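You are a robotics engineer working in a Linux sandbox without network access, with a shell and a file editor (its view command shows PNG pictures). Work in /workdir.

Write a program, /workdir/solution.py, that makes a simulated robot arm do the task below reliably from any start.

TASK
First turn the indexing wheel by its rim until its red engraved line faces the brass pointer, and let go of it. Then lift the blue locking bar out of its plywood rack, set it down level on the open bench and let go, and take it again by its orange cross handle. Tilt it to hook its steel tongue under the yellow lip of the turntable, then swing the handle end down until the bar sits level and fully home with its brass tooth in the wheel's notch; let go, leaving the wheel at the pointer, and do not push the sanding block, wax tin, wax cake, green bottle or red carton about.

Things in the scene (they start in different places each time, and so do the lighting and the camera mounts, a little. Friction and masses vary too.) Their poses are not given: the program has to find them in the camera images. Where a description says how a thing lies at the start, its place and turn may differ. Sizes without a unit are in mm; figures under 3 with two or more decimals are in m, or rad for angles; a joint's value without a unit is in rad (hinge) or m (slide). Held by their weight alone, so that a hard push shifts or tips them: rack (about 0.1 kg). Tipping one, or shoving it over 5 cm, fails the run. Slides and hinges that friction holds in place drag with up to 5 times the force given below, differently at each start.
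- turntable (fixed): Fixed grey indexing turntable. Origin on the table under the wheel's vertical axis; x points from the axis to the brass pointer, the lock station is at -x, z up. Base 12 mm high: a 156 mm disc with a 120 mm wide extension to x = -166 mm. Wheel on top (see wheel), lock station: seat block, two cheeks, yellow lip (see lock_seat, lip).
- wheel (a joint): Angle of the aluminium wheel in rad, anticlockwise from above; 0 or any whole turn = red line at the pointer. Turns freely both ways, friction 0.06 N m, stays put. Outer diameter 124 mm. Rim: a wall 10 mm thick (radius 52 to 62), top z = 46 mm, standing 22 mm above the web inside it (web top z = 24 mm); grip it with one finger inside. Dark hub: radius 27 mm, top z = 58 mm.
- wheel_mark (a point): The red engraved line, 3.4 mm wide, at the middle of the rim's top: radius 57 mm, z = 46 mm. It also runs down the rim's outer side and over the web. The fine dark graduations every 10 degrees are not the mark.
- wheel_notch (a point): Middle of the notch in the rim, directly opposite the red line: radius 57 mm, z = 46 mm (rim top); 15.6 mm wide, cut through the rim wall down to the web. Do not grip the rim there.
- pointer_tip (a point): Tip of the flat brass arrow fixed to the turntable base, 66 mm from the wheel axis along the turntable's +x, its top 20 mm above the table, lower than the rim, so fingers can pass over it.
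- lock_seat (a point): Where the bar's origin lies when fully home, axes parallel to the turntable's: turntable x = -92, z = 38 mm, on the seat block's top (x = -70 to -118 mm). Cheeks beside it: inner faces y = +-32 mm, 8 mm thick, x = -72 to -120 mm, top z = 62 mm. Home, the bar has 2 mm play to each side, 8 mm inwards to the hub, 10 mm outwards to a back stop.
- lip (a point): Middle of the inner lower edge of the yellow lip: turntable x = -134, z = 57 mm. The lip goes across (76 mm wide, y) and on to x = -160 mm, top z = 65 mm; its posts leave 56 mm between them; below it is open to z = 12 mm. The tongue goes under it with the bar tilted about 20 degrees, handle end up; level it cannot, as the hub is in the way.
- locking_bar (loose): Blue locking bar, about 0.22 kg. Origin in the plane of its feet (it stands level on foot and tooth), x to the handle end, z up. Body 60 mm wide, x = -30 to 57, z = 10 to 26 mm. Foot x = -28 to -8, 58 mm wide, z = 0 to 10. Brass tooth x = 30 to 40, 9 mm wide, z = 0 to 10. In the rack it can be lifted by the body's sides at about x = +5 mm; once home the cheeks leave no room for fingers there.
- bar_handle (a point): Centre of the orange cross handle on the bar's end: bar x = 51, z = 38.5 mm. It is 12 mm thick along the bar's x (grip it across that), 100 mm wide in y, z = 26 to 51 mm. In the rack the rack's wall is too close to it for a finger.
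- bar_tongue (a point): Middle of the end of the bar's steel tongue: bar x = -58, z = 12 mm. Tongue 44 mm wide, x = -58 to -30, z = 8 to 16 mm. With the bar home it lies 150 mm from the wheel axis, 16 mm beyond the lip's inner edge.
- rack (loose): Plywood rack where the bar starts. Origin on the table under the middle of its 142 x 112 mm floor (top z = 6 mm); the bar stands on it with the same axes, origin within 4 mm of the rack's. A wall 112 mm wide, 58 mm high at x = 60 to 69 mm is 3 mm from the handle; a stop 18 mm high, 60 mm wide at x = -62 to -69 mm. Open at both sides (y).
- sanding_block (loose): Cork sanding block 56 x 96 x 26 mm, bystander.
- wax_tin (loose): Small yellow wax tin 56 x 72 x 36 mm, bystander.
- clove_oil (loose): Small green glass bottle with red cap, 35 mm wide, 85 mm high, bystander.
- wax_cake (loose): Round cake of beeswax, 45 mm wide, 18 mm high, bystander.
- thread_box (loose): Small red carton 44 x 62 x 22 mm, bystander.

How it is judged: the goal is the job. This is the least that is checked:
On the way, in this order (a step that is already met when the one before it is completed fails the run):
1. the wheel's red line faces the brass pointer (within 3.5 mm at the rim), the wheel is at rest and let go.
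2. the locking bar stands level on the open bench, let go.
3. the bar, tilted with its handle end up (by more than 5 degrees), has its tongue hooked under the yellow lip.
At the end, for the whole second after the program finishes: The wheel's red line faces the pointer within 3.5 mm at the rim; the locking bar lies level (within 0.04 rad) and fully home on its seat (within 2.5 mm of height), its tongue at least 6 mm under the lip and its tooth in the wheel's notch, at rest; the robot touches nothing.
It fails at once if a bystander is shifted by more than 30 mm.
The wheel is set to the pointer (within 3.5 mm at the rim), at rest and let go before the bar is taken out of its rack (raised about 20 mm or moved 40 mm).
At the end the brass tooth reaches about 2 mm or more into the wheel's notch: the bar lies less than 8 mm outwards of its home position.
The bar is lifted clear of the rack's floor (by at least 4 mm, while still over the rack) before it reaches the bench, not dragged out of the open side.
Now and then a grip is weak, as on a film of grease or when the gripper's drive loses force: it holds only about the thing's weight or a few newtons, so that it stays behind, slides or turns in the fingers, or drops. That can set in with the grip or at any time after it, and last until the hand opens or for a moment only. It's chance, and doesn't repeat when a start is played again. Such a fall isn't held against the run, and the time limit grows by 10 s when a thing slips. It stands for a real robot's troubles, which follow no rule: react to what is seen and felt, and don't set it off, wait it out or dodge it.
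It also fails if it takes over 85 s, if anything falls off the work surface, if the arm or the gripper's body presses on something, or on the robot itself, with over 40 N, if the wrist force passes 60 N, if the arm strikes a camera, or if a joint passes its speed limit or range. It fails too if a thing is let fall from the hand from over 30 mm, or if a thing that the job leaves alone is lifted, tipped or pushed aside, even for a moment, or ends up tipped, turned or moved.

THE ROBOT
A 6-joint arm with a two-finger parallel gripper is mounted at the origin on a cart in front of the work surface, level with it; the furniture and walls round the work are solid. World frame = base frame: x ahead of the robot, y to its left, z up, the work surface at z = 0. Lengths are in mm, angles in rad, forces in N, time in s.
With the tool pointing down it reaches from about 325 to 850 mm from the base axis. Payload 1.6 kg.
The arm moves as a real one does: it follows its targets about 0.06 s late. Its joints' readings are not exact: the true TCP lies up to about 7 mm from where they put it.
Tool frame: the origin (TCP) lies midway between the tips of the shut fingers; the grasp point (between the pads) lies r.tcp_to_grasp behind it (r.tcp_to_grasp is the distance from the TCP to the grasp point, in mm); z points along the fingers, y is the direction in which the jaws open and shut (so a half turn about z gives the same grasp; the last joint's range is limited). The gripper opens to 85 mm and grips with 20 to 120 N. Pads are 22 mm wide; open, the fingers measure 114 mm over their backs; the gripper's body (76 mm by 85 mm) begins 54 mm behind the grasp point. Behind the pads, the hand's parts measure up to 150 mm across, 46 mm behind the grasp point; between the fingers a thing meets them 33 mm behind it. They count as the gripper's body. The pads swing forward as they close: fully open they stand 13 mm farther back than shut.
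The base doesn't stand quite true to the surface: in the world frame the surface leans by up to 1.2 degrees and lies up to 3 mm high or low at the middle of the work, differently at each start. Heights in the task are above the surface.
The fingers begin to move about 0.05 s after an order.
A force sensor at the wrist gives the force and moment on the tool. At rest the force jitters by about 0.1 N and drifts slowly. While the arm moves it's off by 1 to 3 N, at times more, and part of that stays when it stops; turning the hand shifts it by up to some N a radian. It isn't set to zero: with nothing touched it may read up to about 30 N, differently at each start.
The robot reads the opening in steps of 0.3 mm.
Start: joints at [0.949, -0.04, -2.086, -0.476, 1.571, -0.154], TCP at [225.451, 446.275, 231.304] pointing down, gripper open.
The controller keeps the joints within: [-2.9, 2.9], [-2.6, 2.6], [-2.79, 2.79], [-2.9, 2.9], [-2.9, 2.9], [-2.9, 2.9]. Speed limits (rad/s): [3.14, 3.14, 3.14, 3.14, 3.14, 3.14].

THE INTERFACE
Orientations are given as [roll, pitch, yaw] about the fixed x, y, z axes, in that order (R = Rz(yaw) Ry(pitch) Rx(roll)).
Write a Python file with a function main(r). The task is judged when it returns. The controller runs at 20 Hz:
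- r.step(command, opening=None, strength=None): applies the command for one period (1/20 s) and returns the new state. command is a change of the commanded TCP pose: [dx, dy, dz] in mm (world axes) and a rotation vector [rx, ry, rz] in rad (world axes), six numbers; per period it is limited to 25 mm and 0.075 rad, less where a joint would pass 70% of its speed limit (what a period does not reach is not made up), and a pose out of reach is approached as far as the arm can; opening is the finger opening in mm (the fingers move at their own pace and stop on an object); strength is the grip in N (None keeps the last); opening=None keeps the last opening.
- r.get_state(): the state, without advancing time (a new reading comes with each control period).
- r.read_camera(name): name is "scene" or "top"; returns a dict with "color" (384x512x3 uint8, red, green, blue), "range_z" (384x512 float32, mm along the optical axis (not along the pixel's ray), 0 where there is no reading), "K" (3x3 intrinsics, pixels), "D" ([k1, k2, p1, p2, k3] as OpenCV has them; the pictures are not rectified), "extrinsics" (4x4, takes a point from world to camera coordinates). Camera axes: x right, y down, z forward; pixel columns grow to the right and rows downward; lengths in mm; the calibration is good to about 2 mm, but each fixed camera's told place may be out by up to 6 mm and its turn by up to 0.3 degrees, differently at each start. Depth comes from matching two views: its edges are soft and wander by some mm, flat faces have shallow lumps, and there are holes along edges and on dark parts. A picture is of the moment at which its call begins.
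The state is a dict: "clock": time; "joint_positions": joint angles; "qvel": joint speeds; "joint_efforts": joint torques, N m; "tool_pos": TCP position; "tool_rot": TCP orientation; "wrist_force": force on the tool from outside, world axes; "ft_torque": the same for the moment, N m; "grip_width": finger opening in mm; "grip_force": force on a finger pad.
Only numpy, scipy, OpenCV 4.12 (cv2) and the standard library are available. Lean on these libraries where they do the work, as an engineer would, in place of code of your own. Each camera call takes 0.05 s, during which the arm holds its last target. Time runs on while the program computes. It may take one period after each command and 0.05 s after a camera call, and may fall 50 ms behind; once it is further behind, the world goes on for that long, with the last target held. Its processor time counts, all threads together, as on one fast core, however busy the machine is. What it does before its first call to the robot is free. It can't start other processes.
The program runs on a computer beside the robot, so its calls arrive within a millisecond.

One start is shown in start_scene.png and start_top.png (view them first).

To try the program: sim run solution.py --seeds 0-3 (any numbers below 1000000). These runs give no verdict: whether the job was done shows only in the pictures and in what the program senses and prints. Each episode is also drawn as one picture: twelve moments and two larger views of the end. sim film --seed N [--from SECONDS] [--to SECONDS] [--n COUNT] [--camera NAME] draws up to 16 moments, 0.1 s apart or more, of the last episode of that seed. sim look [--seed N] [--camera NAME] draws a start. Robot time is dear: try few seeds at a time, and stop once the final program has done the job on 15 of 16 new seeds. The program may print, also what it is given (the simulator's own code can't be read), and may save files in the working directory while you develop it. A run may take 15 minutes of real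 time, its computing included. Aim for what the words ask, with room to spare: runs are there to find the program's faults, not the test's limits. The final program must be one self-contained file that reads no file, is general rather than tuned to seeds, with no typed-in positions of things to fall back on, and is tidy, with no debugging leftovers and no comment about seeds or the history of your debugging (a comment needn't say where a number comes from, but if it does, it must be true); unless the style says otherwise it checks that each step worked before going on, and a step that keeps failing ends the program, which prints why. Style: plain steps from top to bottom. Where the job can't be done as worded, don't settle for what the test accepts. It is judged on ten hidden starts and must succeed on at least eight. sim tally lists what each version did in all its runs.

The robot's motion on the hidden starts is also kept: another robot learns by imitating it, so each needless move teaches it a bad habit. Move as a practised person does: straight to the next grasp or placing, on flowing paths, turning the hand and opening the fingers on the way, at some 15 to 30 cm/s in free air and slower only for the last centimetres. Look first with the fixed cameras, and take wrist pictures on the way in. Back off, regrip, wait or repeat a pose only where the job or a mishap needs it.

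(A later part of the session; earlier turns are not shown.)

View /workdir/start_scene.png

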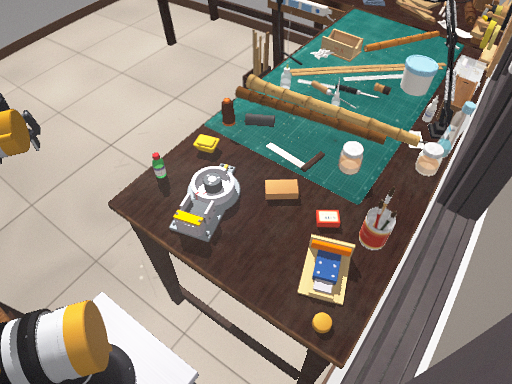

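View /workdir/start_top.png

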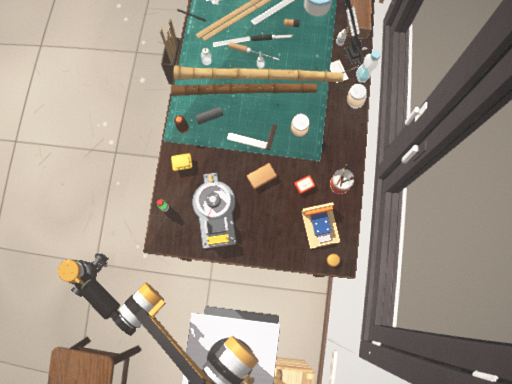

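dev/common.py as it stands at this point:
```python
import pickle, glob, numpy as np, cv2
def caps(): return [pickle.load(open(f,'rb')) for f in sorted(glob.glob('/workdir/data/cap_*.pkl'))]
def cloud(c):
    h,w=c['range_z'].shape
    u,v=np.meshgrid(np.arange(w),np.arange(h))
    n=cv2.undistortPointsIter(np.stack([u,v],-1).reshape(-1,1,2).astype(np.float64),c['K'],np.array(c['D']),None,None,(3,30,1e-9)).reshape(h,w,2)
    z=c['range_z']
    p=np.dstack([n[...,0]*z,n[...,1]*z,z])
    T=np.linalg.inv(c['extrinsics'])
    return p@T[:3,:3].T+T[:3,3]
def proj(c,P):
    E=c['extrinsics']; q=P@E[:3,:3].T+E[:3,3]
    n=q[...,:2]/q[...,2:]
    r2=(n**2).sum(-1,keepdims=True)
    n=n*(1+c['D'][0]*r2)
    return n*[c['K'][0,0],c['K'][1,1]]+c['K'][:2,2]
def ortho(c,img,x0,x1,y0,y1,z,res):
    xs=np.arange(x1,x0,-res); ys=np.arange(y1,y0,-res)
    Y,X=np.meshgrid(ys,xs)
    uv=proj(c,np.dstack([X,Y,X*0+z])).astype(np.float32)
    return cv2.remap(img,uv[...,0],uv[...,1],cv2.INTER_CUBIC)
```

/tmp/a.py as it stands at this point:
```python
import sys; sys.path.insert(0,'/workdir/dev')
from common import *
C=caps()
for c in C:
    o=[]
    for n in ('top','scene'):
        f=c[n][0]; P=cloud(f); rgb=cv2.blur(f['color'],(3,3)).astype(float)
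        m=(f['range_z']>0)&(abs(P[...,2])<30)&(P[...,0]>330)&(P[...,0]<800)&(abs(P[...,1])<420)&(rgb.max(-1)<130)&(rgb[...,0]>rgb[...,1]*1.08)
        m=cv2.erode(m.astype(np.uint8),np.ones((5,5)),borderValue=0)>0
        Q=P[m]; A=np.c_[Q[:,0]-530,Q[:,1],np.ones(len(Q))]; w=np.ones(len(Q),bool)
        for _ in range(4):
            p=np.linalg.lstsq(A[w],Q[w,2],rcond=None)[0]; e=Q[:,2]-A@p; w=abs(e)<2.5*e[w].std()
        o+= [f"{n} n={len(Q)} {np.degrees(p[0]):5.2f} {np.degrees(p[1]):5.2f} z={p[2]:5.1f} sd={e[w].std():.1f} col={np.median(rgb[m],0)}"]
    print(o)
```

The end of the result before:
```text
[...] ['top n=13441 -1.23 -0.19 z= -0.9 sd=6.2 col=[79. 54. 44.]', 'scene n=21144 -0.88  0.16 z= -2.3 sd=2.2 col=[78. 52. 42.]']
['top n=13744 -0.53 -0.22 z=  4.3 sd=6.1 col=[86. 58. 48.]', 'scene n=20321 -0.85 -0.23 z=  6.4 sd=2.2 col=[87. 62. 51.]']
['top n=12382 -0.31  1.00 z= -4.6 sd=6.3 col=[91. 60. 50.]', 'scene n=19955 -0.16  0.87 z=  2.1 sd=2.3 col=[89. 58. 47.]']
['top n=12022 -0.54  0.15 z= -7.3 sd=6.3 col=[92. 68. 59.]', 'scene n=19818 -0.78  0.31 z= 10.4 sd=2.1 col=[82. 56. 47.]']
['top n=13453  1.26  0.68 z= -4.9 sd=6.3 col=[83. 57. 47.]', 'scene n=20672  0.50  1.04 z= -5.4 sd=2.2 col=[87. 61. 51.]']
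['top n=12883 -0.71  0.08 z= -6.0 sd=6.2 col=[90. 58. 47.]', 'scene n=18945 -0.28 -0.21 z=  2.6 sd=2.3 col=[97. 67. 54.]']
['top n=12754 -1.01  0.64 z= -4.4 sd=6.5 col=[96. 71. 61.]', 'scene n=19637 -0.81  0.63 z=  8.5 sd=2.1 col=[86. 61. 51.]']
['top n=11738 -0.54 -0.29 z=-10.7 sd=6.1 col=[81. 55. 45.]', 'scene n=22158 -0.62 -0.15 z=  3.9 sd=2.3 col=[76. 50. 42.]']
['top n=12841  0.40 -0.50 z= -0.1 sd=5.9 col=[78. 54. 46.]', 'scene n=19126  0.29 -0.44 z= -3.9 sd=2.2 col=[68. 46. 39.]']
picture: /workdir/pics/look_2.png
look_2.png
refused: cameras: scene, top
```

```bash
cd /workdir; cat > dev/vis.py <<'E'
import numpy as np, cv2
from scipy import ndimage, optimize
from scipy.spatial.transform import Rotation

def pose(p=(0,0,0), rotvec=(0,0,0)):
    T=np.eye(4); T[:3,:3]=cv2.Rodrigues(np.array(rotvec,float))[0]; T[:3,3]=p; return T
def apply(T,P): return np.asarray(P,float)@T[:3,:3].T+T[:3,3]
def box(x0,x1,w,z0,z1,y=0): return np.array([(x0,y-w/2),(x1,y-w/2),(x1,y+w/2),(x0,y+w/2)],float),z0,z1
def disc(r,z0,z1,n=36):
    a=np.arange(n)*2*np.pi/n
    return r*np.c_[np.cos(a),np.sin(a)],z0,z1
E
cat > /tmp/a.py <<'E'
import sys; sys.path.insert(0,'/workdir/dev')
from common import *
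from vis import *
C=caps()
acc=[]
for c in C:
    f=c['top'][0]
    im=ortho(f,f['color'],250,850,-450,450,12,2.0)
    hsv=cv2.cvtColor(im,cv2.COLOR_RGB2HSV)
    m=(im.max(-1)>125)|((hsv[...,1]<50)&(im.max(-1)>60))
    z=ortho(f,cloud(f)[...,2].astype(np.float32),250,850,-450,450,12,2.0)
    best=(-1e9,)
    for a in np.arange(-30,30,0.5):
        t=np.zeros((201,201),np.uint8)
        R=cv2.Rodrigues(np.array([0,0,np.radians(a)]))[0][:2,:2]
        for P in (disc(78,0,0)[0],box(-166,0,120,0,0)[0],box(0,105,48,0,0)[0]):
            Q=P@R.T; cv2.fillPoly(t,[np.round((100-Q[:,::-1]/2)*16).astype(np.int32)],1,shift=4)
        t=t.astype(np.float32); ring=cv2.dilate(t,np.ones((9,9)))-t
        s=cv2.filter2D(m.astype(np.float32),-1,t/t.sum()-ring/ring.sum())
        k=np.unravel_index(s.argmax(),s.shape)
        if s[k]>best[0]: best=(s[k],a,850-2*k[0],450-2*k[1])
    print(best)
    T=pose((best[2],best[3],0),(0,0,np.radians(best[1])))
    Y,X=np.meshgrid(np.arange(100,-100,-.25),np.arange(130,-190,-.25))
    uv=proj(f,apply(T,np.dstack([X,Y,X*0+12]))).astype(np.float32)
    acc.append(cv2.remap(f['color'],uv[...,0],uv[...,1],cv2.INTER_CUBIC))
im=np.mean(acc,0).astype(np.uint8)[...,::-1].copy()
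for x in range(-180,130,20): cv2.line(im,(0,(130-x)*4),(800,(130-x)*4),(0,255,0),1); cv2.putText(im,str(x),(0,(130-x)*4),0,.5,(0,255,255))
for y in range(-80,100,20): cv2.line(im,((100-y)*4,0),((100-y)*4,1280),(0,255,0),1)
cv2.imwrite('/tmp/m.png',im)
E
python3 /tmp/a.py
```

View /tmp/m.png

View /workdir/pics/look_2.png

```text
(np.float32(0.81796724), np.float64(-17.5), np.int64(624), np.int64(172))
(np.float32(0.8558894), np.float64(2.5), np.int64(608), np.int64(78))
(np.float32(0.8344957), np.float64(-13.5), np.int64(582), np.int64(110))
(np.float32(0.92884415), np.float64(15.5), np.int64(584), np.int64(188))
(np.float32(0.87363213), np.float64(-15.5), np.int64(534), np.int64(74))
(np.float32(0.92031515), np.float64(-7.5), np.int64(526), np.int64(144))
(np.float32(0.7857949), np.float64(-5.5), np.int64(550), np.int64(148))
(np.float32(0.8332076), np.float64(-10.0), np.int64(608), np.int64(176))
(np.float32(0.93026745), np.float64(10.0), np.int64(606), np.int64(194))
(np.float32(0.87428266), np.float64(-13.0), np.int64(576), np.int64(140))
(np.float32(0.8801981), np.float64(9.0), np.int64(548), np.int64(144))
(np.float32(0.87248385), np.float64(-16.0), np.int64(544), np.int64(58))
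```

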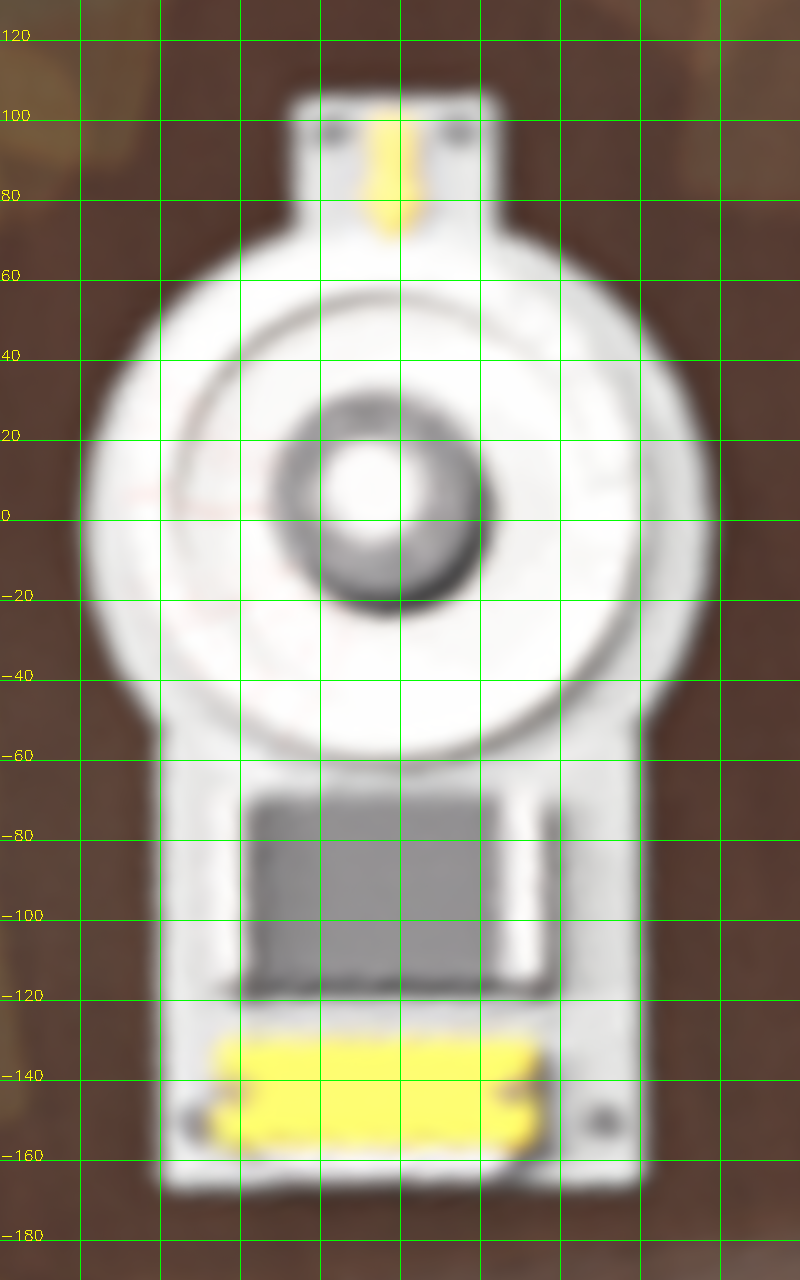

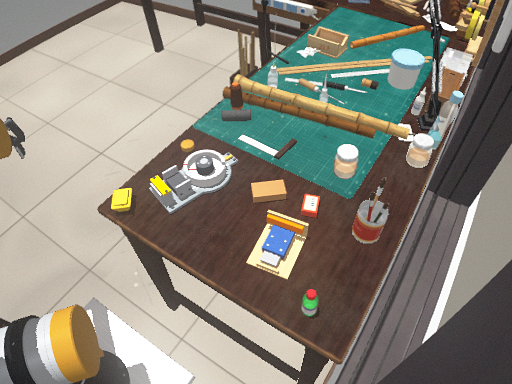

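```bash
cd /workdir; cat > dev/explore.py <<'E'
import pickle, numpy as np
from scipy.spatial.transform import Rotation as Ro
def down(yaw,tilt=0): return Ro.from_euler('z',yaw)*Ro.from_euler('x',np.pi)
def main(r):
    log=[]; pics=[]
    s=r.get_state(); P=[np.array(s['tool_pos']),Ro.from_euler('xyz',s['tool_rot'])]
    def step(p,R,o=None):
        s=r.step(np.r_[p-P[0],(R*P[1].inv()).as_rotvec()],o); P[:]=p,R
        log.append((s,p,R.as_quat())); return s
    def move(p,R,T,o=None):
        p0,R0=P; n=int(T*20); rv=(R*R0.inv()).as_rotvec(); p=np.array(p,float)
        for i in range(1,n+1):
            t=i/n; u=t*t*(3-2*t); step(p0+(p-p0)*u,Ro.from_rotvec(rv*u)*R0,o)
    def hold(n,o=None):
        for _ in range(n): step(*P,o)
    def look():
        hold(4); pics.append((r.get_state(),r.read_camera('top'),r.read_camera('scene')))
    look()
    move((612,228,130),down(0.21),2,26); look()
    move((612,228,80),down(0.21),.6); look()
    move((624+57*np.cos(1.0),172+57*np.sin(1.0),80),down(1.0-1.571),1); look()
    move((624+57,172,80),down(-1.571),1.2); look()
    move((624+57*np.cos(1.3),172+57*np.sin(1.3),80),down(0.6),2.4); move(P[0],down(1.3+1.571),2.4); look()
    move((460,0,100),down(0.6),2.5,0); look()
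    move((460,0,25),down(0.0),1); look()
    f0=r.get_state()['wrist_force']
    for i in range(150):
        s=step(P[0]-[0,0,.3],P[1])
        if s['wrist_force'][2]-f0[2]>20: break
    hold(6)
    for d in (1,-1,0):
        for i in range(4): step(P[0]+[.25*d,0,0],P[1])
        hold(3)
    move((460,0,100),down(0.0),.8,85); look()
    pickle.dump((log,pics),open('data/explore0.pkl','wb'))
E
sim run dev/explore.py --seeds 0 --film; cat > /tmp/a.py <<'E'
import sys; sys.path.insert(0,'/workdir/dev')
from common import *
np.set_printoptions(precision=2,suppress=True,linewidth=200)
log,pics=pickle.load(open('/workdir/data/explore0.pkl','rb'))
for k,name in ((1,'m'),(2,'m2')):
  ims=[]
  for p in pics[1:]:
    f=p[k]; u,v=proj(f,p[0]['tool_pos']+[0,0,60]).astype(int); s=62
    im=cv2.resize(f['color'][v-s:v+s,u-s:u+s,::-1],None,fx=4,fy=4,interpolation=cv2.INTER_CUBIC)
    q=(proj(f,p[0]['tool_pos'])-[u-s,v-s]+.5)*4; cv2.circle(im,tuple(q.astype(int)),3,(0,255,0),-1)
    ims.append(im)
  cv2.imwrite(f'/tmp/{name}.png',np.vstack([np.hstack(ims[i*4:i*4+4]) for i in range(2)]))
for i,(s,p,q) in enumerate(log):
    if i%5==0 or s['tool_pos'][2]<8: print(round(s['clock'],2),p,s['tool_pos']-p,s['wrist_force'],s['ft_torque'],round(s['grip_width'],1),s['joint_positions'][[0,5]])
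E
python3 /tmp/a.py
```

View /tmp/m.png

View /tmp/m2.png

```text
seed 0: ran (23.75 s)
  peaks (forces smoothed over 0.04 s; joint_speed as a share of its limit): {'wrist_N': 37.8, 'joint_speed': 0.45}
seed 0 drawn, picture: /workdir/pics/film_13_0.png
1 run
0.05 [224.46 446.22 230.8 ] [-0.    0.    0.01] [ 2.86  5.42 -9.05] [ 0.12 -0.16 -0.06] 85.4 [ 0.95 -0.15]
0.4 [227.27 444.64 230.07] [-2.22  1.41  0.81] [ 2.    5.65 -9.02] [ 0.13 -0.13 -0.06] 79.8 [ 0.95 -0.15]
0.65 [255.91 428.51 222.62] [-7.36  5.44  4.29] [ 2.1   7.06 -8.94] [ 0.13 -0.13 -0.06] 44.1 [ 0.9  -0.15]
0.9 [308.17 399.09 209.03] [-11.45   7.77   5.23] [ 2.04  4.58 -9.47] [ 0.13 -0.14 -0.06] 25.9 [ 0.79 -0.15]
1.15 [374.96 361.48 191.66] [-14.93   8.23   4.08] [ 4.51  5.45 -9.13] [ 0.1  -0.15 -0.06] 25.9 [ 0.65 -0.14]
1.4 [447.2  320.8  172.87] [-15.42   8.59   4.32] [ 4.3   7.01 -9.95] [ 0.08 -0.17 -0.06] 25.9 [ 0.51 -0.12]
1.65 [515.81 282.17 155.02] [-13.93   7.71   3.98] [ 5.15  5.46 -7.43] [ 0.06 -0.17 -0.05] 25.9 [ 0.39 -0.07]
1.9 [571.7  250.7  140.48] [-9.77  4.17  3.14] [ 6.16  3.58 -9.21] [ 0.04 -0.18 -0.05] 25.9 [ 0.3  -0.02]
2.15 [605.79 231.5  131.62] [-3.85  0.57  2.16] [ 4.98  4.19 -9.89] [ 0.02 -0.19 -0.04] 25.9 [0.25 0.02]
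2.4 [612. 228. 130.] [ 1.14 -0.86  0.63] [ 5.23  3.81 -9.41] [ 0.03 -0.17 -0.05] 25.9 [0.24 0.03]
2.75 [612.   228.   122.19] [1.54 1.59 5.79] [ 5.69  4.39 -8.8 ] [ 0.04 -0.17 -0.05] 25.9 [0.24 0.03]
3.0 [612.   228.    92.96] [0.89 1.25 6.88] [ 4.54  2.19 -8.79] [ 0.04 -0.16 -0.04] 25.9 [0.24 0.03]
3.25 [612. 228.  80.] [0.62 0.47 0.27] [ 5.31  3.51 -9.41] [ 0.03 -0.15 -0.04] 25.9 [0.24 0.03]
3.6 [613.2  227.77  80.  ] [-0.1   0.23  0.33] [ 4.87  4.   -9.17] [ 0.04 -0.18 -0.04] 25.9 [0.24 0.04]
3.85 [624.06 225.74  80.  ] [-2.7   0.54  0.07] [ 6.22  3.05 -8.89] [ 0.03 -0.15 -0.05] 25.9 [0.23 0.19]
4.1 [639.73 222.79  80.  ] [-3.09  0.57  0.07] [ 6.05  1.57 -9.09] [ 0.   -0.13 -0.03] 25.9 [0.22 0.46]
4.35 [652.2  220.45  80.  ] [-1.75  0.25  0.07] [ 5.77  0.67 -9.9 ] [-0.02 -0.13 -0.03] 25.9 [0.22 0.7 ]
4.6 [654.8  219.96  80.  ] [ 0.49 -0.13  0.15] [ 5.69  1.32 -9.11] [-0.02 -0.1  -0.03] 25.9 [0.21 0.79]
4.95 [655.92 217.9   80.  ] [0.24 1.34 0.46] [ 5.65  1.46 -9.16] [-0.   -0.09 -0.02] 25.9 [0.21 0.81]
5.2 [661.59 207.53  80.  ] [-0.63  2.99  0.46] [  5.29  -0.82 -10.05] [-0.02 -0.09 -0.03] 25.9 [0.2  0.97]
5.45 [669.53 192.99  80.  ] [-0.87  3.4   0.46] [ 4.13 -0.53 -8.68] [-0.02 -0.07 -0.01] 25.9 [0.18 1.24]
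5.7 [676.91 179.49  80.  ] [-0.49  2.62  0.47] [ 3.81 -1.46 -8.35] [-0.03 -0.04 -0.01] 25.9 [0.15 1.52]
5.95 [680.87 172.24  80.  ] [0.5  0.7  0.46] [ 4.25 -1.47 -8.65] [-0.02 -0.02 -0.01] 25.9 [0.14 1.69]
6.2 [681. 172.  80.] [ 0.97 -0.1   0.47] [ 3.12 -1.03 -9.  ] [-0.01 -0.02  0.  ] 25.9 [0.14 1.71]
6.55 [679.74 173.66  80.  ] [ 2.13 -1.39  0.46] [ 2.55 -1.99 -9.34] [-0.03 -0.02 -0.01] 25.9 [0.14 1.67]
6.8 [676.32 178.16  80.  ] [ 2.37 -2.06 -1.21] [ 3.47 -1.51 -9.34] [-0.02 -0.03 -0.  ] 25.9 [0.15 1.52]
7.05 [671.32 184.74  80.  ] [ 2.7  -2.39 -1.23] [ 4.64 -1.39 -8.36] [-0.03 -0.05 -0.01] 25.9 [0.16 1.29]
7.3 [665.29 192.66  80.  ] [ 2.89 -2.58 -1.21] [ 5.06  0.18 -9.5 ] [-0.04 -0.09 -0.03] 25.9 [0.17 0.99]
7.55 [658.82 201.18  80.  ] [ 2.96 -2.65 -1.19] [ 6.6   1.69 -9.37] [-0.01 -0.12 -0.03] 25.9 [0.18 0.67]
7.8 [652.46 209.54  80.  ] [ 2.93 -2.63 -1.17] [ 6.08  3.41 -8.9 ] [ 0.02 -0.16 -0.05] 25.9 [0.19 0.35]
8.05 [646.78 217.02  80.  ] [ 2.75 -2.35 -1.16] [ 5.08  4.21 -9.99] [ 0.04 -0.16 -0.05] 25.9 [0.21 0.06]
8.3 [642.34 222.85  80.  ] [ 2.45 -1.92 -1.14] [ 5.58  3.83 -9.  ] [ 0.07 -0.16 -0.06] 25.9 [ 0.22 -0.18]
8.55 [639.72 226.31  80.  ] [ 2.02 -1.33 -1.13] [ 4.69  4.41 -9.4 ] [ 0.08 -0.17 -0.05] 25.9 [ 0.22 -0.33]
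8.8 [639.25 226.92  80.  ] [ 1.34 -0.47 -0.41] [ 4.7   4.81 -9.23] [ 0.08 -0.17 -0.05] 25.9 [ 0.23 -0.38]
9.05 [639.25 226.92  80.  ] [ 1.16 -0.16  0.18] [ 3.48  4.2  -8.89] [ 0.07 -0.17 -0.05] 25.9 [ 0.23 -0.47]
9.3 [639.25 226.92  80.  ] [ 1.13 -0.06  0.2 ] [ 3.42  4.84 -9.61] [ 0.11 -0.16 -0.06] 25.9 [ 0.23 -0.67]
9.55 [639.25 226.92  80.  ] [1.09 0.1  0.21] [ 3.01  5.48 -9.66] [ 0.14 -0.15 -0.05] 25.9 [ 0.23 -0.96]
9.8 [639.25 226.92  80.  ] [1.06 0.24 0.21] [ 1.31  5.68 -8.83] [ 0.16 -0.13 -0.06] 25.9 [ 0.23 -1.29]
10.05 [639.25 226.92  80.  ] [1.02 0.36 0.2 ] [ 0.15  6.16 -9.57] [ 0.17 -0.09 -0.05] 25.9 [ 0.23 -1.64]
10.3 [639.25 226.92  80.  ] [ 0.67  0.33 -0.11] [-0.45  3.57 -8.59] [ 0.17 -0.07 -0.04] 25.9 [ 0.23 -1.99]
10.55 [639.25 226.92  80.  ] [ 0.36  0.26 -0.41] [-0.51  3.   -8.58] [ 0.17 -0.02 -0.03] 25.9 [ 0.23 -2.28]
10.8 [639.25 226.92  80.  ] [ 0.14  0.22 -0.61] [-2.13  1.44 -8.9 ] [ 0.16 -0.01 -0.02] 25.9 [ 0.23 -2.51]
11.05 [639.25 226.92  80.  ] [ 0.02  0.19 -0.73] [-0.65  2.2  -9.21] [ 0.15  0.   -0.02] 25.9 [ 0.23 -2.63]
11.3 [639.25 226.92  80.  ] [0.58 0.32 0.04] [-1.49  1.81 -9.14] [ 0.14  0.01 -0.02] 25.9 [ 0.23 -2.64]
11.65 [634.23 220.57  80.56] [3.17 3.02 0.96] [-0.8   2.29 -8.2 ] [ 0.16 -0.   -0.02] 0.3 [ 0.22 -2.61]
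11.9 [620.61 203.32  82.08] [4.85 4.97 0.71] [-0.4   2.19 -9.25] [ 0.17 -0.02 -0.02] 0.0 [ 0.2  -2.47]
12.15 [600.53 177.91  84.32] [6.16 6.42 0.61] [ 0.52  3.26 -9.53] [ 0.18 -0.04 -0.03] 0.0 [ 0.17 -2.27]
12.4 [576.15 147.05  87.04] [7.   7.31 0.59] [ -1.92   5.33 -10.47] [ 0.17 -0.07 -0.04] 0.0 [ 0.13 -2.01]
12.65 [549.62 113.46  90.  ] [7.36 7.65 0.61] [ 0.59  5.62 -8.53] [ 0.17 -0.11 -0.05] 0.0 [ 0.08 -1.73]
12.9 [523.1   79.88  92.96] [7.25 7.46 0.68] [  1.24   5.64 -10.04] [ 0.15 -0.13 -0.06] 0.0 [ 0.02 -1.45]
13.15 [498.72  49.02  95.68] [6.66 6.71 0.77] [ 3.75  4.71 -9.28] [ 0.14 -0.15 -0.06] 0.0 [-0.04 -1.19]
13.4 [478.64  23.6   97.92] [5.61 5.33 0.92] [ 4.23  5.27 -9.34] [ 0.11 -0.15 -0.05] 0.0 [-0.1  -0.98]
13.65 [465.02   6.35  99.44] [4.07 3.29 1.1 ] [ 3.36  4.81 -9.53] [ 0.08 -0.16 -0.06] 0.0 [-0.14 -0.84]
13.9 [460.   0. 100.] [1.75 0.01 1.09] [ 3.75  4.24 -8.78] [ 0.07 -0.15 -0.05] 0.0 [-0.17 -0.77]
14.25 [460.     0.    99.46] [1.17 0.08 1.36] [ 4.28  4.87 -9.01] [ 0.09 -0.16 -0.05] 0.0 [-0.17 -0.76]
14.5 [460.    0.   83.8] [1.54 0.06 6.28] [ 5.1   5.41 -8.07] [ 0.08 -0.16 -0.05] 0.0 [-0.17 -0.67]
14.75 [460.     0.    56.89] [1.47 0.09 7.48] [ 4.92  3.55 -8.66] [ 0.06 -0.16 -0.05] 0.0 [-0.17 -0.47]
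15.0 [460.    0.   32.8] [1.34 0.11 5.64] [ 4.8   2.79 -9.76] [ 0.04 -0.15 -0.05] 0.0 [-0.17 -0.26]
15.25 [460.   0.  25.] [1.19 0.12 1.22] [ 5.64  3.33 -9.15] [ 0.01 -0.15 -0.05] 0.0 [-0.17 -0.17]
15.6 [460.    0.   24.4] [ 1.1  -0.12  1.02] [ 5.71  2.52 -8.8 ] [ 0.03 -0.16 -0.04] 0.0 [-0.17 -0.17]
15.85 [460.    0.   22.9] [ 1.02 -0.16  0.85] [ 5.67  3.22 -8.97] [ 0.03 -0.16 -0.05] 0.0 [-0.17 -0.17]
16.1 [460.    0.   21.4] [ 1.01 -0.13  0.82] [ 5.97  3.23 -8.86] [ 0.03 -0.16 -0.04] 0.0 [-0.17 -0.17]
16.35 [460.    0.   19.9] [1.02 0.09 0.82] [ 5.56  3.04 -8.91] [ 0.03 -0.16 -0.04] 0.0 [-0.17 -0.17]
16.6 [460.    0.   18.4] [0.99 0.09 0.81] [ 5.49  2.96 -8.86] [ 0.03 -0.16 -0.05] 0.0 [-0.17 -0.17]
16.85 [460.    0.   16.9] [0.95 0.08 0.79] [ 5.6   3.19 -8.9 ] [ 0.03 -0.16 -0.04] 0.0 [-0.17 -0.17]
17.1 [460.    0.   15.4] [0.9  0.08 0.77] [ 5.85  3.26 -8.71] [ 0.03 -0.16 -0.04] 0.0 [-0.17 -0.17]
17.35 [460.    0.   13.9] [0.84 0.09 0.73] [ 5.59  2.95 -9.3 ] [ 0.02 -0.17 -0.04] 0.0 [-0.17 -0.17]
17.6 [460.    0.   12.4] [0.76 0.1  0.69] [ 5.45  2.86 -9.56] [ 0.01 -0.17 -0.04] 0.0 [-0.17 -0.17]
17.85 [460.    0.   10.9] [0.67 0.12 0.65] [ 5.47  3.31 -9.48] [ 0.03 -0.16 -0.03] 0.0 [-0.17 -0.17]
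18.1 [460.    0.    9.4] [0.56 0.14 0.59] [ 5.44  2.95 -9.13] [ 0.03 -0.15 -0.04] 0.0 [-0.17 -0.17]
18.35 [460.    0.    7.9] [0.87 0.09 0.75] [ 5.7   2.95 -8.98] [ 0.02 -0.16 -0.05] 0.0 [-0.17 -0.17]
18.5 [460.   0.   7.] [0.94 0.07 0.79] [ 5.44  2.73 -8.97] [ 0.02 -0.17 -0.05] 0.0 [-0.17 -0.17]
18.55 [460.    0.    6.7] [0.95 0.07 0.8 ] [ 5.51  3.08 -8.74] [ 0.02 -0.16 -0.05] 0.0 [-0.17 -0.17]
18.6 [460.    0.    6.4] [0.96 0.07 0.8 ] [ 5.18  3.19 -8.74] [ 0.03 -0.16 -0.04] 0.0 [-0.17 -0.17]
18.65 [460.    0.    6.1] [0.97 0.07 0.8 ] [ 5.51  3.23 -9.35] [ 0.02 -0.16 -0.04] 0.0 [-0.17 -0.17]
18.7 [460.    0.    5.8] [0.98 0.06 0.81] [ 5.79  2.96 -9.05] [ 0.02 -0.15 -0.04] 0.0 [-0.17 -0.17]
18.75 [460.    0.    5.5] [0.99 0.07 0.81] [ 5.56  2.95 -8.9 ] [ 0.02 -0.15 -0.04] 0.0 [-0.17 -0.17]
18.8 [460.    0.    5.2] [0.98 0.07 0.81] [ 5.49  3.31 -9.16] [ 0.02 -0.15 -0.04] 0.0 [-0.17 -0.17]
18.85 [460.    0.    4.9] [0.98 0.07 0.81] [ 5.46  3.19 -9.03] [ 0.02 -0.15 -0.04] 0.0 [-0.17 -0.17]
18.9 [460.    0.    4.6] [0.99 0.06 0.81] [ 5.63  3.03 -9.13] [ 0.03 -0.16 -0.04] 0.0 [-0.17 -0.17]
18.95 [460.    0.    4.3] [0.99 0.06 0.81] [ 5.68  3.2  -9.2 ] [ 0.02 -0.16 -0.03] 0.0 [-0.17 -0.17]
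19.0 [460.   0.   4.] [0.99 0.06 0.81] [ 5.42  2.52 -9.06] [ 0.01 -0.15 -0.04] 0.0 [-0.17 -0.17]
19.05 [460.    0.    3.7] [0.99 0.07 0.82] [ 5.74  2.78 -8.95] [ 0.02 -0.17 -0.04] 0.0 [-0.17 -0.17]
19.1 [460.    0.    3.4] [0.99 0.06 0.81] [ 5.73  2.89 -9.  ] [ 0.02 -0.15 -0.04] 0.0 [-0.17 -0.17]
19.15 [460.    0.    3.1] [1.   0.06 0.82] [ 5.71  2.82 -8.94] [ 0.02 -0.16 -0.04] 0.0 [-0.17 -0.17]
19.2 [460.    0.    2.8] [0.99 0.06 0.81] [ 5.56  2.89 -8.8 ] [ 0.03 -0.16 -0.04] 0.0 [-0.17 -0.17]
19.25 [460.    0.    2.5] [1.   0.06 0.82] [ 5.31  3.13 -8.93] [ 0.03 -0.16 -0.03] 0.0 [-0.17 -0.17]
19.3 [460.    0.    2.2] [1.   0.06 0.81] [ 5.25  3.07 -8.98] [ 0.02 -0.16 -0.04] 0.0 [-0.17 -0.17]
19.35 [460.    0.    1.9] [0.99 0.06 0.82] [ 5.54  2.96 -9.37] [ 0.02 -0.16 -0.04] 0.0 [-0.17 -0.17]
19.4 [460.    0.    1.6] [1.   0.06 0.82] [ 5.38  2.75 -9.38] [ 0.03 -0.15 -0.04] 0.0 [-0.17 -0.17]
19.45 [460.    0.    1.3] [1.   0.06 0.82] [ 5.26  3.23 -8.93] [ 0.03 -0.15 -0.05] 0.0 [-0.17 -0.17]
19.5 [460.   0.   1.] [0.99 0.06 0.81] [ 5.52  3.11 -8.99] [ 0.03 -0.16 -0.03] 0.0 [-0.17 -0.17]
19.55 [460.    0.    0.7] [0.99 0.06 0.81] [ 5.57  2.98 -9.37] [ 0.03 -0.15 -0.04] 0.0 [-0.17 -0.17]
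19.6 [460.    0.    0.4] [0.99 0.06 0.81] [ 5.87  3.29 -9.09] [ 0.03 -0.17 -0.05] 0.0 [-0.17 -0.17]
19.65 [460.    0.    0.1] [1.   0.06 0.82] [ 5.65  3.33 -8.92] [ 0.04 -0.16 -0.04] 0.0 [-0.17 -0.17]
19.7 [460.    0.   -0.2] [0.99 0.06 0.82] [ 5.74  3.12 -9.32] [ 0.03 -0.16 -0.04] 0.0 [-0.17 -0.17]
19.75 [460.    0.   -0.5] [0.99 0.06 0.82] [ 5.41  3.02 -8.93] [ 0.03 -0.16 -0.04] 0.0 [-0.17 -0.17]
19.8 [460.    0.   -0.8] [1.   0.06 0.82] [ 5.51  3.49 -8.91] [ 0.03 -0.16 -0.05] 0.0 [-0.17 -0.17]
19.85 [460.    0.   -1.1] [1.   0.06 0.82] [ 5.39  3.   -9.16] [ 0.04 -0.16 -0.04] 0.0 [-0.17 -0.17]
19.9 [460.    0.   -1.4] [1.05 0.06 0.91] [ 1.99  3.58 -3.99] [ 0.14  0.49 -0.03] 0.0 [-0.17 -0.17]
19.95 [460.    0.   -1.7] [1.12 0.06 1.13] [-5.16  4.57  5.19] [ 0.38  1.95 -0.03] 0.0 [-0.17 -0.17]
20.0 [460.   0.  -2.] [1.17 0.04 1.38] [-12.12   6.05  13.32] [ 0.63  3.35 -0.03] 0.0 [-0.17 -0.17]
20.05 [460.   0.  -2.] [1.21 0.03 1.35] [-16.59   6.69  17.41] [ 0.76  4.17 -0.03] 0.0 [-0.17 -0.17]
20.1 [460.   0.  -2.] [1.2  0.03 1.36] [-16.44   6.64  17.26] [ 0.77  4.16 -0.03] 0.0 [-0.17 -0.17]
20.15 [460.   0.  -2.] [1.2  0.03 1.36] [-15.82   6.47  16.9 ] [ 0.75  4.08 -0.02] 0.0 [-0.17 -0.17]
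20.2 [460.   0.  -2.] [1.2  0.03 1.36] [-15.69   6.5   16.71] [ 0.74  4.05 -0.02] 0.0 [-0.17 -0.17]
20.25 [460.   0.  -2.] [1.2  0.03 1.36] [-15.76   6.71  16.53] [ 0.75  4.03 -0.03] 0.0 [-0.17 -0.17]
20.3 [460.   0.  -2.] [1.2  0.03 1.36] [-15.73   6.59  16.67] [ 0.74  4.03 -0.03] 0.0 [-0.17 -0.17]
20.35 [460.25   0.    -2.  ] [0.95 0.03 1.36] [-15.59   6.69  16.38] [ 0.73  4.01 -0.02] 0.0 [-0.17 -0.17]
20.4 [460.5   0.   -2. ] [0.7  0.03 1.35] [-16.09   6.64  17.78] [ 0.75  4.07 -0.02] 0.0 [-0.17 -0.17]
20.45 [460.75   0.    -2.  ] [0.45 0.03 1.35] [-16.07   6.74  19.06] [ 0.75  4.1  -0.03] 0.0 [-0.17 -0.17]
20.5 [461.   0.  -2.] [0.2  0.03 1.34] [-16.16   6.7   20.01] [ 0.76  4.14 -0.03] 0.0 [-0.17 -0.17]
20.55 [461.   0.  -2.] [0.21 0.03 1.33] [-17.7    6.93  20.96] [ 0.81  4.4  -0.04] 0.0 [-0.17 -0.17]
20.6 [461.   0.  -2.] [0.21 0.03 1.33] [-17.28   6.84  20.94] [ 0.8   4.36 -0.04] 0.0 [-0.17 -0.17]
20.65 [461.   0.  -2.] [0.21 0.03 1.34] [-17.34   7.03  20.94] [ 0.8   4.35 -0.03] 0.0 [-0.17 -0.17]
20.7 [460.75   0.    -2.  ] [0.46 0.03 1.33] [-17.34   7.02  20.78] [ 0.79  4.35 -0.04] 0.0 [-0.17 -0.17]
20.75 [460.5   0.   -2. ] [0.71 0.03 1.33] [-17.22   6.89  20.93] [ 0.8   4.35 -0.03] 0.0 [-0.17 -0.17]
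20.8 [460.25   0.    -2.  ] [0.96 0.03 1.33] [-17.22   6.87  20.82] [ 0.79  4.36 -0.03] 0.0 [-0.17 -0.17]
20.85 [460.   0.  -2.] [1.21 0.03 1.34] [-17.5    6.85  20.34] [ 0.8   4.37 -0.03] 0.0 [-0.17 -0.17]
20.9 [460.   0.  -2.] [1.21 0.03 1.35] [-16.5    6.86  18.72] [ 0.79  4.21 -0.03] 0.0 [-0.17 -0.17]
20.95 [460.   0.  -2.] [1.21 0.03 1.35] [-16.5    7.04  18.61] [ 0.78  4.21 -0.04] 0.0 [-0.17 -0.17]
21.0 [460.   0.  -2.] [1.21 0.03 1.35] [-16.71   6.81  18.53] [ 0.78  4.21 -0.03] 0.0 [-0.17 -0.17]
21.05 [460.   0.  -2.] [1.21 0.03 1.35] [-16.56   6.85  18.54] [ 0.79  4.21 -0.04] 0.0 [-0.17 -0.17]
21.1 [460.   0.  -2.] [1.21 0.03 1.35] [-16.71   6.99  18.62] [ 0.78  4.22 -0.03] 0.0 [-0.17 -0.17]
21.15 [460.   0.  -2.] [1.21 0.03 1.35] [-16.47   7.03  18.35] [ 0.79  4.21 -0.03] 0.0 [-0.17 -0.17]
21.2 [460.   0.  -2.] [1.21 0.03 1.35] [-16.58   7.04  18.47] [ 0.78  4.21 -0.03] 0.0 [-0.17 -0.17]
21.25 [460.   0.  -2.] [1.21 0.03 1.35] [-16.57   6.88  18.27] [ 0.78  4.2  -0.04] 0.0 [-0.17 -0.17]
21.3 [460.   0.  -2.] [1.21 0.03 1.35] [-16.51   7.08  18.41] [ 0.79  4.21 -0.03] 0.0 [-0.17 -0.17]
21.35 [460.   0.  -2.] [1.21 0.03 1.35] [-16.59   6.76  18.35] [ 0.78  4.21 -0.03] 0.0 [-0.17 -0.17]
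21.4 [460.     0.    -0.85] [1.2  0.04 0.24] [-14.35   6.86  14.62] [ 0.72  3.77 -0.03] 0.0 [-0.17 -0.17]
21.45 [460.     0.     2.38] [ 1.14 -1.34 -2.38] [ 5.6   3.   -9.57] [ 0.04 -0.16 -0.05] 5.9 [-0.17 -0.17]
21.5 [460.     0.     7.41] [ 0.91 -1.25 -5.17] [  4.97   3.32 -11.03] [ 0.04 -0.12 -0.05] 13.4 [-0.17 -0.17]
21.55 [460.     0.    13.94] [ 1.41 -0.35 -6.87] [ 4.15  3.99 -9.46] [ 0.03 -0.17 -0.04] 20.9 [-0.17 -0.17]
21.6 [460.     0.    21.66] [ 1.67 -0.01 -8.18] [ 5.87  3.7  -9.43] [ 0.02 -0.15 -0.04] 28.2 [-0.17 -0.17]
21.85 [460.     0.    67.73] [  0.81   0.39 -10.59] [ 7.28  3.06 -7.25] [ 0.04 -0.17 -0.04] 65.3 [-0.17 -0.17]
22.1 [460.     0.    98.85] [ 1.3   0.31 -3.99] [ 5.72  2.45 -7.34] [ 0.04 -0.16 -0.04] 85.1 [-0.17 -0.17]
22.35 [460.   0. 100.] [ 0.74  0.48 -0.23] [ 5.52  3.52 -9.26] [ 0.03 -0.16 -0.05] 85.1 [-0.17 -0.17]
```

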